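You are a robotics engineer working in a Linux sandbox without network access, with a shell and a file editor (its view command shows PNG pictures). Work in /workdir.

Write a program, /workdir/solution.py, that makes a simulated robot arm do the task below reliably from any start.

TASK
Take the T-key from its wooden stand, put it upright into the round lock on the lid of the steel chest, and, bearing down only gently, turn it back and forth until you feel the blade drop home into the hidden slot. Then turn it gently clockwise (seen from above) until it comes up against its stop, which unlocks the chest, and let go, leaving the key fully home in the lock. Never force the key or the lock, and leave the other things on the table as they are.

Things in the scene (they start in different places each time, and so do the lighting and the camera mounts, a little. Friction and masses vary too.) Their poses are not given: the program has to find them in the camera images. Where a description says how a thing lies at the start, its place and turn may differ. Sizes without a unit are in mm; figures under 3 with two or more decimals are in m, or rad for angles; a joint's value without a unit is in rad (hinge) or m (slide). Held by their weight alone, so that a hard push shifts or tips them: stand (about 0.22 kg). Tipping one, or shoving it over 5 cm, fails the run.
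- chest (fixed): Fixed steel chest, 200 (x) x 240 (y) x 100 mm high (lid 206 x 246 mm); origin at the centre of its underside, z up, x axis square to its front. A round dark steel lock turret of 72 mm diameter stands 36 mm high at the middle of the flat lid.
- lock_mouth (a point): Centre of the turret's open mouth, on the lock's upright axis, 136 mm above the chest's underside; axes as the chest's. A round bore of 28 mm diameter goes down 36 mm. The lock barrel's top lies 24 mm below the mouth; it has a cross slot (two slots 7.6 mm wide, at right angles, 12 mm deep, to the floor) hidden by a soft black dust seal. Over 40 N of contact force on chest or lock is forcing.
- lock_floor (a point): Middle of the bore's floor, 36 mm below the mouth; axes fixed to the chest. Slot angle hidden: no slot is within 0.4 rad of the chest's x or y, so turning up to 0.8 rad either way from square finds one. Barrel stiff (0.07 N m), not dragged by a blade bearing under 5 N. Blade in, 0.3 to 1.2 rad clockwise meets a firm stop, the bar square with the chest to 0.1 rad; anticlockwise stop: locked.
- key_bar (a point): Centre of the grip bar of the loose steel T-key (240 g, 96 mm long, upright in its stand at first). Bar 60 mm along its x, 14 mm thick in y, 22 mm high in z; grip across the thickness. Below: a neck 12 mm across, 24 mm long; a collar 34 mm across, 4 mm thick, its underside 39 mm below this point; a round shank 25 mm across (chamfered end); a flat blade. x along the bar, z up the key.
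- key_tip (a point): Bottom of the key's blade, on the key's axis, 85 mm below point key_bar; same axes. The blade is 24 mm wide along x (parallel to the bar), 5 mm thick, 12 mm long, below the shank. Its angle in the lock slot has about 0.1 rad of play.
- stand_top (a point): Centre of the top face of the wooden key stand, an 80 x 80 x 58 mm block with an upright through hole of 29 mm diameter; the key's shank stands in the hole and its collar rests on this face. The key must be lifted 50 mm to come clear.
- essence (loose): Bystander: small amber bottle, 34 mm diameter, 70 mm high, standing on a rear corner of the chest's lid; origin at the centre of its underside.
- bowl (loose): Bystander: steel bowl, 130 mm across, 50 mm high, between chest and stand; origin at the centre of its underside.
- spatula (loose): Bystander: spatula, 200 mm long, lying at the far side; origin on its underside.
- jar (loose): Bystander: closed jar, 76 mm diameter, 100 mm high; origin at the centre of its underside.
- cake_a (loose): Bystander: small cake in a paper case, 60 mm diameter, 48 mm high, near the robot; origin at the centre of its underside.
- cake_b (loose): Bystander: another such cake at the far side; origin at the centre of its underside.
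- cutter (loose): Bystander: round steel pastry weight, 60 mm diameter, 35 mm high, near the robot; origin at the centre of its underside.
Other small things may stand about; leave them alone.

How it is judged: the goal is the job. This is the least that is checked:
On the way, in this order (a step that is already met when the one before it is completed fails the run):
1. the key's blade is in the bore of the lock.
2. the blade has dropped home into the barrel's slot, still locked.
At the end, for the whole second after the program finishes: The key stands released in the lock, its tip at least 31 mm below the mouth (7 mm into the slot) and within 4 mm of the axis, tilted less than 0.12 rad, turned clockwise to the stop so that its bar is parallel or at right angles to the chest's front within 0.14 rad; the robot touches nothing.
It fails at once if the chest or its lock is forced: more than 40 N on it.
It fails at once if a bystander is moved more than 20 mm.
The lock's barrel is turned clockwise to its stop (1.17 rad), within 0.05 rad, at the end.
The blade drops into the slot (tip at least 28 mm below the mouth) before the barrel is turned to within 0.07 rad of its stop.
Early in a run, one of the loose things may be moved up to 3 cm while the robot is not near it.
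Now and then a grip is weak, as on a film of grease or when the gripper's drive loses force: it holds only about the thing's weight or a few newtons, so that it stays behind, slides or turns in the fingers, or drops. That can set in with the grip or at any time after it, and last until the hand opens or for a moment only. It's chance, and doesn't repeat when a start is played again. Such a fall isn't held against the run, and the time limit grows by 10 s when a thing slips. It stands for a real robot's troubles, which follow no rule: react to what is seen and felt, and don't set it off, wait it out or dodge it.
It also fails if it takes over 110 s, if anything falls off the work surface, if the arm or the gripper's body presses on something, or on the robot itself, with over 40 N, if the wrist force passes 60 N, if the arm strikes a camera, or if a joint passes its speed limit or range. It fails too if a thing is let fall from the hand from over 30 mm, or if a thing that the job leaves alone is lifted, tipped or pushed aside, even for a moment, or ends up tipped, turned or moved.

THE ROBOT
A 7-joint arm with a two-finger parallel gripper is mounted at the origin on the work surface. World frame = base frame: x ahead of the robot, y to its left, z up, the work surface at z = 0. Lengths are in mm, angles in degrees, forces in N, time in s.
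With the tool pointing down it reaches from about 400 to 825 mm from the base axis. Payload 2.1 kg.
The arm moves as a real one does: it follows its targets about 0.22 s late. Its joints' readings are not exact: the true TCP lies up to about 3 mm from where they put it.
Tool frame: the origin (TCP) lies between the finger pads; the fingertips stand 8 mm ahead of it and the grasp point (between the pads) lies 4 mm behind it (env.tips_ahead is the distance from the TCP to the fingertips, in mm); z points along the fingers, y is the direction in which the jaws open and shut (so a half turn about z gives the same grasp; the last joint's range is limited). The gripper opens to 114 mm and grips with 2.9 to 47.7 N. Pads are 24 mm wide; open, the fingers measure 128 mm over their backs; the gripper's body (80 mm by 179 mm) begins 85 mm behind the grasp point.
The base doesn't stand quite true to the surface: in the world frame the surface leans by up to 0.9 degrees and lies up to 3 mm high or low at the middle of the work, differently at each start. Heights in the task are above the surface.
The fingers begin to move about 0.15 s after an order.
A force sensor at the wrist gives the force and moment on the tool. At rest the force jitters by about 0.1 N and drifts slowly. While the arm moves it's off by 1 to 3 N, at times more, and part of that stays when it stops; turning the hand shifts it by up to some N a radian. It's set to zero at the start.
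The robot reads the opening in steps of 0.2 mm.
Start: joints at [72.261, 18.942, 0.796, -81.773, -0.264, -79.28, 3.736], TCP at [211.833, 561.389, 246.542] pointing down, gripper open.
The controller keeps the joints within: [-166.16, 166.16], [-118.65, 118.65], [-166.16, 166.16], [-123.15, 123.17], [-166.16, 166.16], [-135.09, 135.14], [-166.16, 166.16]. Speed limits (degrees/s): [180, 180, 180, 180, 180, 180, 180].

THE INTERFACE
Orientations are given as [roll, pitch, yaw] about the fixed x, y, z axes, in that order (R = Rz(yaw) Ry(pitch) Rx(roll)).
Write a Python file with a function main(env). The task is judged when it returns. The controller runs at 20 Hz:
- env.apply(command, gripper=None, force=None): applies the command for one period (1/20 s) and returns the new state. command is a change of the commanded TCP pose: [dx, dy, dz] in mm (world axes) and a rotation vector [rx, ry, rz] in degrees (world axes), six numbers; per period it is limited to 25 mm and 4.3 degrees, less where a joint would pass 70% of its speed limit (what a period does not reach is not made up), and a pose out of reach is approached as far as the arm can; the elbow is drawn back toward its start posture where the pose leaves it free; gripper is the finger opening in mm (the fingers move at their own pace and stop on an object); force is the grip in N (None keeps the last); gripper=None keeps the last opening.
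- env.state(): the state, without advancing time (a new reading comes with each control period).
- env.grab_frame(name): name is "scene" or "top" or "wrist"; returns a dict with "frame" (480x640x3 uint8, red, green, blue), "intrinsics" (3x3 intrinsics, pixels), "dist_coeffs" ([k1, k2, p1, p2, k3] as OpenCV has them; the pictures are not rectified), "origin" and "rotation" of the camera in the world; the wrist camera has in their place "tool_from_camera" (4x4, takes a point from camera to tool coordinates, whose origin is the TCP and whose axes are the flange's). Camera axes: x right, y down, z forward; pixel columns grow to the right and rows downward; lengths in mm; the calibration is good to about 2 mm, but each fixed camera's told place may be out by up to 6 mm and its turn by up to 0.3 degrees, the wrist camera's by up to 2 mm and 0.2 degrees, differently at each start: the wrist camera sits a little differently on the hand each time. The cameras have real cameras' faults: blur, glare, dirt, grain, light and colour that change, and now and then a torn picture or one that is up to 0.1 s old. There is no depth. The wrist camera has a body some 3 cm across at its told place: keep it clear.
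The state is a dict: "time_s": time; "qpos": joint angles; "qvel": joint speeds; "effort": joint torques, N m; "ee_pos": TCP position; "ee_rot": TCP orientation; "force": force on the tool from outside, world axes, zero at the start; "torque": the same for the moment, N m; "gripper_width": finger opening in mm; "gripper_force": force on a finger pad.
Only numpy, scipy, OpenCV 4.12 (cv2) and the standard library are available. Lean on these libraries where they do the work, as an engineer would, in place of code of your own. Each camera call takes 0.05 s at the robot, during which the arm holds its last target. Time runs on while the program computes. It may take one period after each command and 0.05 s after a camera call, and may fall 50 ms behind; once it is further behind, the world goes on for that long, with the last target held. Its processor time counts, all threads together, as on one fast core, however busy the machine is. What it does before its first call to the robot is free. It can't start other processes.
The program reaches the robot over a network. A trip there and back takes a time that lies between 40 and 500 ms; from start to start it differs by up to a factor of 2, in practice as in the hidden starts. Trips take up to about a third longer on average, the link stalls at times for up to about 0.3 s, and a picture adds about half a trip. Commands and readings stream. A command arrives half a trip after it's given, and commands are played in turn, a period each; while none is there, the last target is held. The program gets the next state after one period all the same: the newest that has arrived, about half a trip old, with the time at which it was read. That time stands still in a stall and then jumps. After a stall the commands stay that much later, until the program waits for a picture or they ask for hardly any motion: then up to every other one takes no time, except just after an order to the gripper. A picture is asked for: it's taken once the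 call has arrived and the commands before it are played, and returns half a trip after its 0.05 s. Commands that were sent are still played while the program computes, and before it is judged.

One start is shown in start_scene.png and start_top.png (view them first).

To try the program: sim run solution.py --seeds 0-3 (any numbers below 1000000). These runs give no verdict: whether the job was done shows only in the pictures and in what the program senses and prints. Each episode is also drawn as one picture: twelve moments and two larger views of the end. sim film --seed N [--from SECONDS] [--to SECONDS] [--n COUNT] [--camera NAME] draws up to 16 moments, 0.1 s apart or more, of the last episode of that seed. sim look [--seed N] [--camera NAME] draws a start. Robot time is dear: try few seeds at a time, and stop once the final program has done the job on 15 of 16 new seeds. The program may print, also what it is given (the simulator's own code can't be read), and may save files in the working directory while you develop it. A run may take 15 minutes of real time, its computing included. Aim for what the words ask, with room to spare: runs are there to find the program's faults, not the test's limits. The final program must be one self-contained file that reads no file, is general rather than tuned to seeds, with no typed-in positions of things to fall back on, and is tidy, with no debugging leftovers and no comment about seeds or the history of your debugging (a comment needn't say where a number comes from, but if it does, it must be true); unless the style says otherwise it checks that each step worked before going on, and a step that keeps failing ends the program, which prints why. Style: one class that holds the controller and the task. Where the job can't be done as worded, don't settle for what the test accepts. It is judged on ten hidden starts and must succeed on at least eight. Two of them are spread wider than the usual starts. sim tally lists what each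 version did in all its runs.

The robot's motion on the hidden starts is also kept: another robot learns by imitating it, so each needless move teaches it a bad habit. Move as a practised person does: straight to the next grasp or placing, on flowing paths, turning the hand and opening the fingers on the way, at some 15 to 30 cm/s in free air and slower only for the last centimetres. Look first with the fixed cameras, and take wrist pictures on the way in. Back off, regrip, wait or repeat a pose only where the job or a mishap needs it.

View /workdir/start_scene.png

View /workdir/start_top.png

```bash
cd /workdir; ls -la; sim --help; sim run --help; sim look --help; sim film --help; nproc; python3 -V
```

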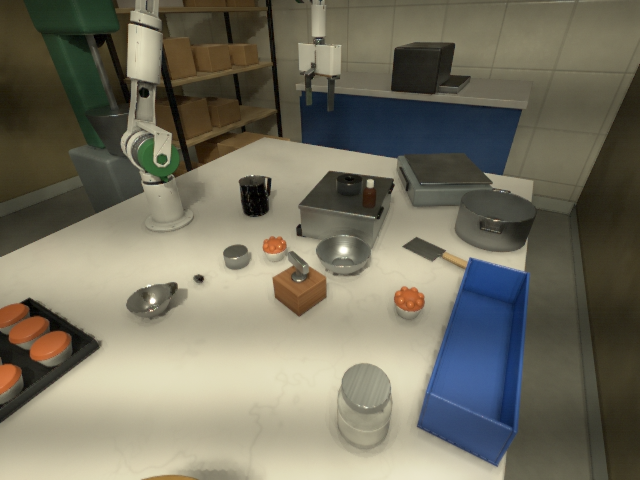

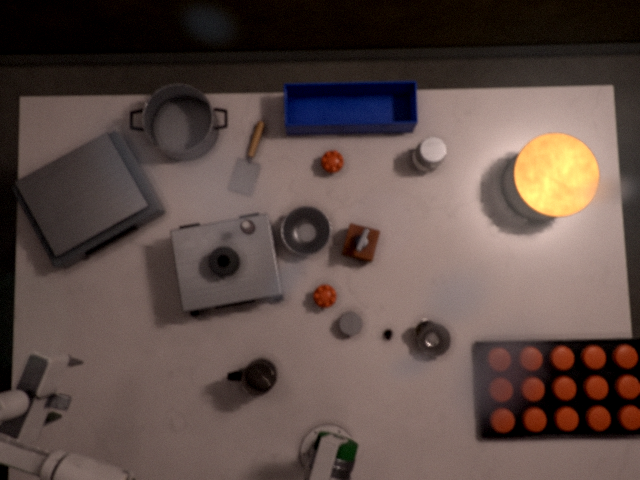

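```text
total 800
drwxr-xr-x  3 agent agent   4096 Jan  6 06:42 .
drwxr-xr-x 23 root  root    4096 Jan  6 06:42 ..
drwxr-xr-x  2 agent agent   4096 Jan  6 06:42 pics
-rw-r--r--  1 agent agent 366851 Jan  1  1970 start_scene.png
-rw-r--r--  1 agent agent 437996 Jan  1  1970 start_top.png
usage: sim [-h] {run,look,film,tally} ...

positional arguments:
  {run,look,film,tally}

options:
  -h, --help            show this help message and exit
usage: sim run [-h] [--seeds SEEDS] [--film] program

positional arguments:
  program

options:
  -h, --help     show this help message and exit
  --seeds SEEDS
  --film
usage: sim look [-h] [--seed SEED] [--camera CAMERA]

options:
  -h, --help       show this help message and exit
  --seed SEED
  --camera CAMERA
usage: sim film [-h] [--seed SEED] [--from START] [--to STOP] [--n N]
                [--camera CAMERA]

options:
  -h, --help       show this help message and exit
  --seed SEED
  --from START
  --to STOP
  --n N
  --camera CAMERA
4
Python 3.13.15
```

```bash
cd /workdir; mkdir -p dev data; cat > dev/grab.py <<'E'
import numpy as np, cv2, pickle, time, os, glob
def main(env):
    n=len(glob.glob('data/g*.pkl'))
    d={}
    print(env.state(), env.tips_ahead, [a for a in dir(env) if not a.startswith('_')])
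    for c in ['top','scene','wrist']:
        f=env.grab_frame(c); d[c]=f
        print(c,{k:np.round(v,4).tolist() if not isinstance(v,str) else v for k,v in f.items() if k!='frame'}, env.state()['time_s'])
    d['state']=env.state()
    pickle.dump(d,open('data/g%d_%d.pkl'%(n,os.getpid()),'wb'))
E
sim run dev/grab.py --seeds 0-1; ls data pics; sim tally
```

```bash
cd /workdir; sim look --seed 2; sim look --seed 2 --camera wrist; ls pics
```

```text
seed 0: ran (2.26 s)
  peaks (forces smoothed over 0.04 s; joint_speed as a share of its limit): {'wrist_N': 0.17, 'joint_speed': 0.0}
  printed:
    {'time_s': 0.0, 'qpos': array([ 7.22655307e+01,  1.91789472e+01,  9.90045345e-01, -8.20187773e+01,
           -4.42888538e-03, -7.90838055e+01,  3.76787416e+00]), 'qvel': array([-0.05646872,  0.21907687,  0.01314247, -0.26621377,  0.24054219,
           -0.11567397,  0.01531846]), 'effort': array([ 3.66248197e-02, -1.92515785e+01, -9.66883757e-01,  1.00476800e+01,
           -4.10076396e-01, -3.49584258e-02,  1.81813109e-02]), 'ee_pos': array([208.51089429, 562.15977617, 241.89835883]), 'ee_rot': array([-179.69812498,    0.2993511 ,   69.43519096]), 'force': array([0., 0., 0.]), 'torque': array([-0.00172107, -0.00111325, -0.00258876]), 'gripper_force': 0.0, 'gripper_width': 113.55999999999999} 8.0 ['Unreachable', 'apply', 'grab_frame', 'state', 'tips_ahead']
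    top {'intrinsics': [[601.4, 0.0, 327.4], [0.0, 601.4, 242.9], [0.0, 0.0, 1.0]], 'dist_coeffs': [0.0317, 0.0, 0.0, 0.0, 0.0], 'origin': [382.9985, -25.0454, 1581.149], 'rotation': [-174.3841, 0.4103, -90.4209]} 0.225
    scene {'intrinsics': [[336.7111, 0.0, 319.5], [0.0, 336.7111, 239.5], [0.0, 0.0, 1.0]], 'dist_coeffs': [0.003, -0.0001, 0.0, 0.0, 0.0], 'origin': [838.2799, -561.6506, 538.33], 'rotation': [-124.204, -0.264, 30.0881]} 0.5667
    wrist {'intrinsics': [[267.8, 0.0, 308.06], [0.0, 286.92, 229.94], [0.0, 0.0, 1.0]], 'dist_coeffs': [0.0, 0.0, 0.0, 0.0, 0.0], 'tool_from_camera': [[-0.0008, -0.9659, -0.2589, 75.9733], [1.0, -0.0006, -0.001, -10.9368], [0.0009, -0.2589, 0.9659, -170.7038], [0.0, 0.0, 0.0, 1.0]]} 0.875
seed 1: ran (2.04 s)
  peaks (forces smoothed over 0.04 s; joint_speed as a share of its limit): {'wrist_N': 0.3, 'joint_speed': 0.01}
  printed:
    {'time_s': 0.0, 'qpos': array([ 7.23262122e+01,  1.89420413e+01,  9.93042989e-01, -8.17786427e+01,
           -5.88991869e-03, -7.90891713e+01,  3.81864778e+00]), 'qvel': array([-0.3872851 , -0.01052244,  0.08738387,  0.10257239,  0.39159723,
            0.10066137,  0.39789885]), 'effort': array([-3.17991786e-01, -2.36959066e+01, -1.08326191e+00,  1.25434751e+01,
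           -4.19773926e-01,  1.43311694e-03,  1.68078601e-02]), 'ee_pos': array([208.36443951, 563.91627294, 246.2343319 ]), 'ee_rot': array([-1.79671310e+02, -1.71280095e-01,  6.94469130e+01]), 'force': array([0., 0., 0.]), 'torque': array([ 0.00255461, -0.00584484,  0.00172925]), 'gripper_force': 0.0, 'gripper_width': 113.55999999999999} 8.0 ['Unreachable', 'apply', 'grab_frame', 'state', 'tips_ahead']
    top {'intrinsics': [[601.4, 0.0, 327.4], [0.0, 601.4, 242.9], [0.0, 0.0, 1.0]], 'dist_coeffs': [0.0317, 0.0, 0.0, 0.0, 0.0], 'origin': [384.9683, 0.0445, 1601.2984], 'rotation': [-174.6713, 0.1582, -91.1537]} 0.1667
    scene {'intrinsics': [[336.7111, 0.0, 319.5], [0.0, 336.7111, 239.5], [0.0, 0.0, 1.0]], 'dist_coeffs': [0.003, -0.0001, 0.0, 0.0, 0.0], 'origin': [847.1332, -578.1407, 498.324], 'rotation': [-121.0784, 0.2058, 29.3162]} 0.4417
    wrist {'intrinsics': [[267.8, 0.0, 308.06], [0.0, 286.92, 229.94], [0.0, 0.0, 1.0]], 'dist_coeffs': [0.0, 0.0, 0.0, 0.0, 0.0], 'tool_from_camera': [[-0.0008, -0.9659, -0.2589, 75.9734], [1.0, -0.0006, -0.001, -10.9374], [0.0009, -0.2589, 0.9659, -170.7026], [0.0, 0.0, 0.0, 1.0]]} 0.6833
2 run
data:
g0_889.pkl
g0_890.pkl

pics:
version 1, dev/grab.py: 2 runs, on seeds 0-1; peak wrist force 0 N, highest fall 0 mm, largest shift of a thing to be left alone 0 mm
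The program as it stands hasn't run.
```

```text
picture: /workdir/pics/look_1.png
picture: /workdir/pics/look_2.png
look_1.png
look_2.png
```

View /workdir/pics/look_1.png

View /workdir/pics/look_2.png

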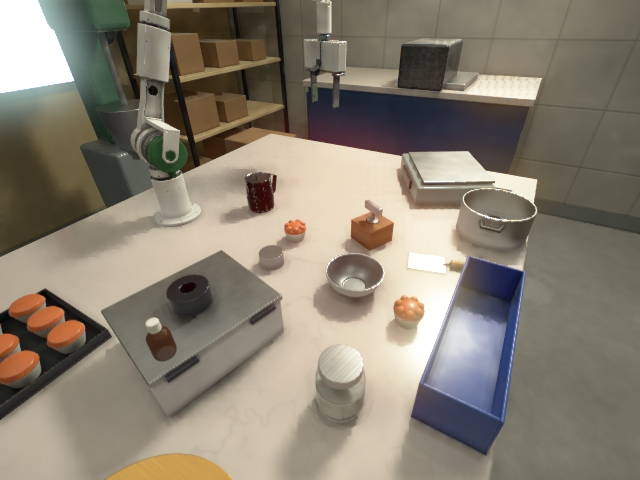

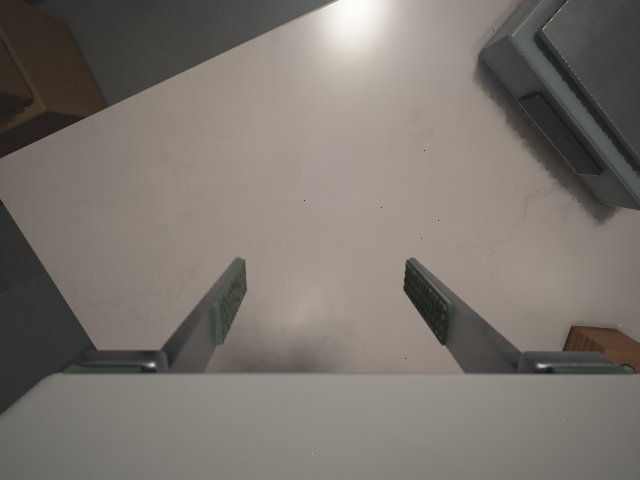

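```bash
cd /workdir; rm data/*; cat > dev/grab.py <<'E'
import numpy as np, cv2, pickle, time, os, glob
def main(env):
    d={}
    for c in ['top','scene','wrist']:
        d[c]=env.grab_frame(c)
    d['state']=env.state()
    n='data/tmp%d_%d.pkl'%(os.getpid(),int(abs(d['top']['origin'][0])*1000))
    pickle.dump(d,open(n,'wb')); print('FILE',n)
E
cat > dev/ren.py <<'E'
import sys,re,os
seed=None
for l in sys.stdin:
    m=re.match(r'seed (\d+)',l)
    if m: seed=int(m.group(1))
    m=re.search(r'FILE (\S+)',l)
    if m: os.rename(m.group(1),'data/%s%d.pkl'%(sys.argv[1],seed))
    else: print(l,end='')
E
sim run dev/grab.py --seeds 0-15 | python3 dev/ren.py s | grep seed; python3 - <<'E'
import pickle,cv2,numpy as np
for c in ['top','scene']:
  ims=[pickle.load(open(f'/workdir/data/s{i}.pkl','rb'))[c]['frame'][:,:,::-1] for i in range(16)]
  for k in range(2):
    J=ims[k*8:k*8+8]+[ims[0]*0]
    cv2.imwrite(f'/workdir/pics/{c}{k}.png',np.vstack([np.hstack(J[r*3:r*3+3]) for r in range(3)]))
E
```

```text
seed 0: ran (2.26 s)
seed 1: ran (2.04 s)
seed 2: ran (2.13 s)
seed 3: ran (2.23 s)
seed 4: ran (2.35 s)
seed 5: ran (2.15 s)
seed 6: ran (2.22 s)
seed 7: ran (2.26 s)
seed 8: ran (2.03 s)
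seed 9: ran (1.98 s)
seed 10: ran (2.43 s)
seed 11: ran (2.21 s)
seed 12: ran (2.01 s)
seed 13: ran (2.37 s)
seed 14: ran (2.48 s)
seed 15: ran (2.23 s)
```

View /workdir/pics/top0.png

View /workdir/pics/top1.png

View /workdir/pics/scene0.png

View /workdir/pics/scene1.png

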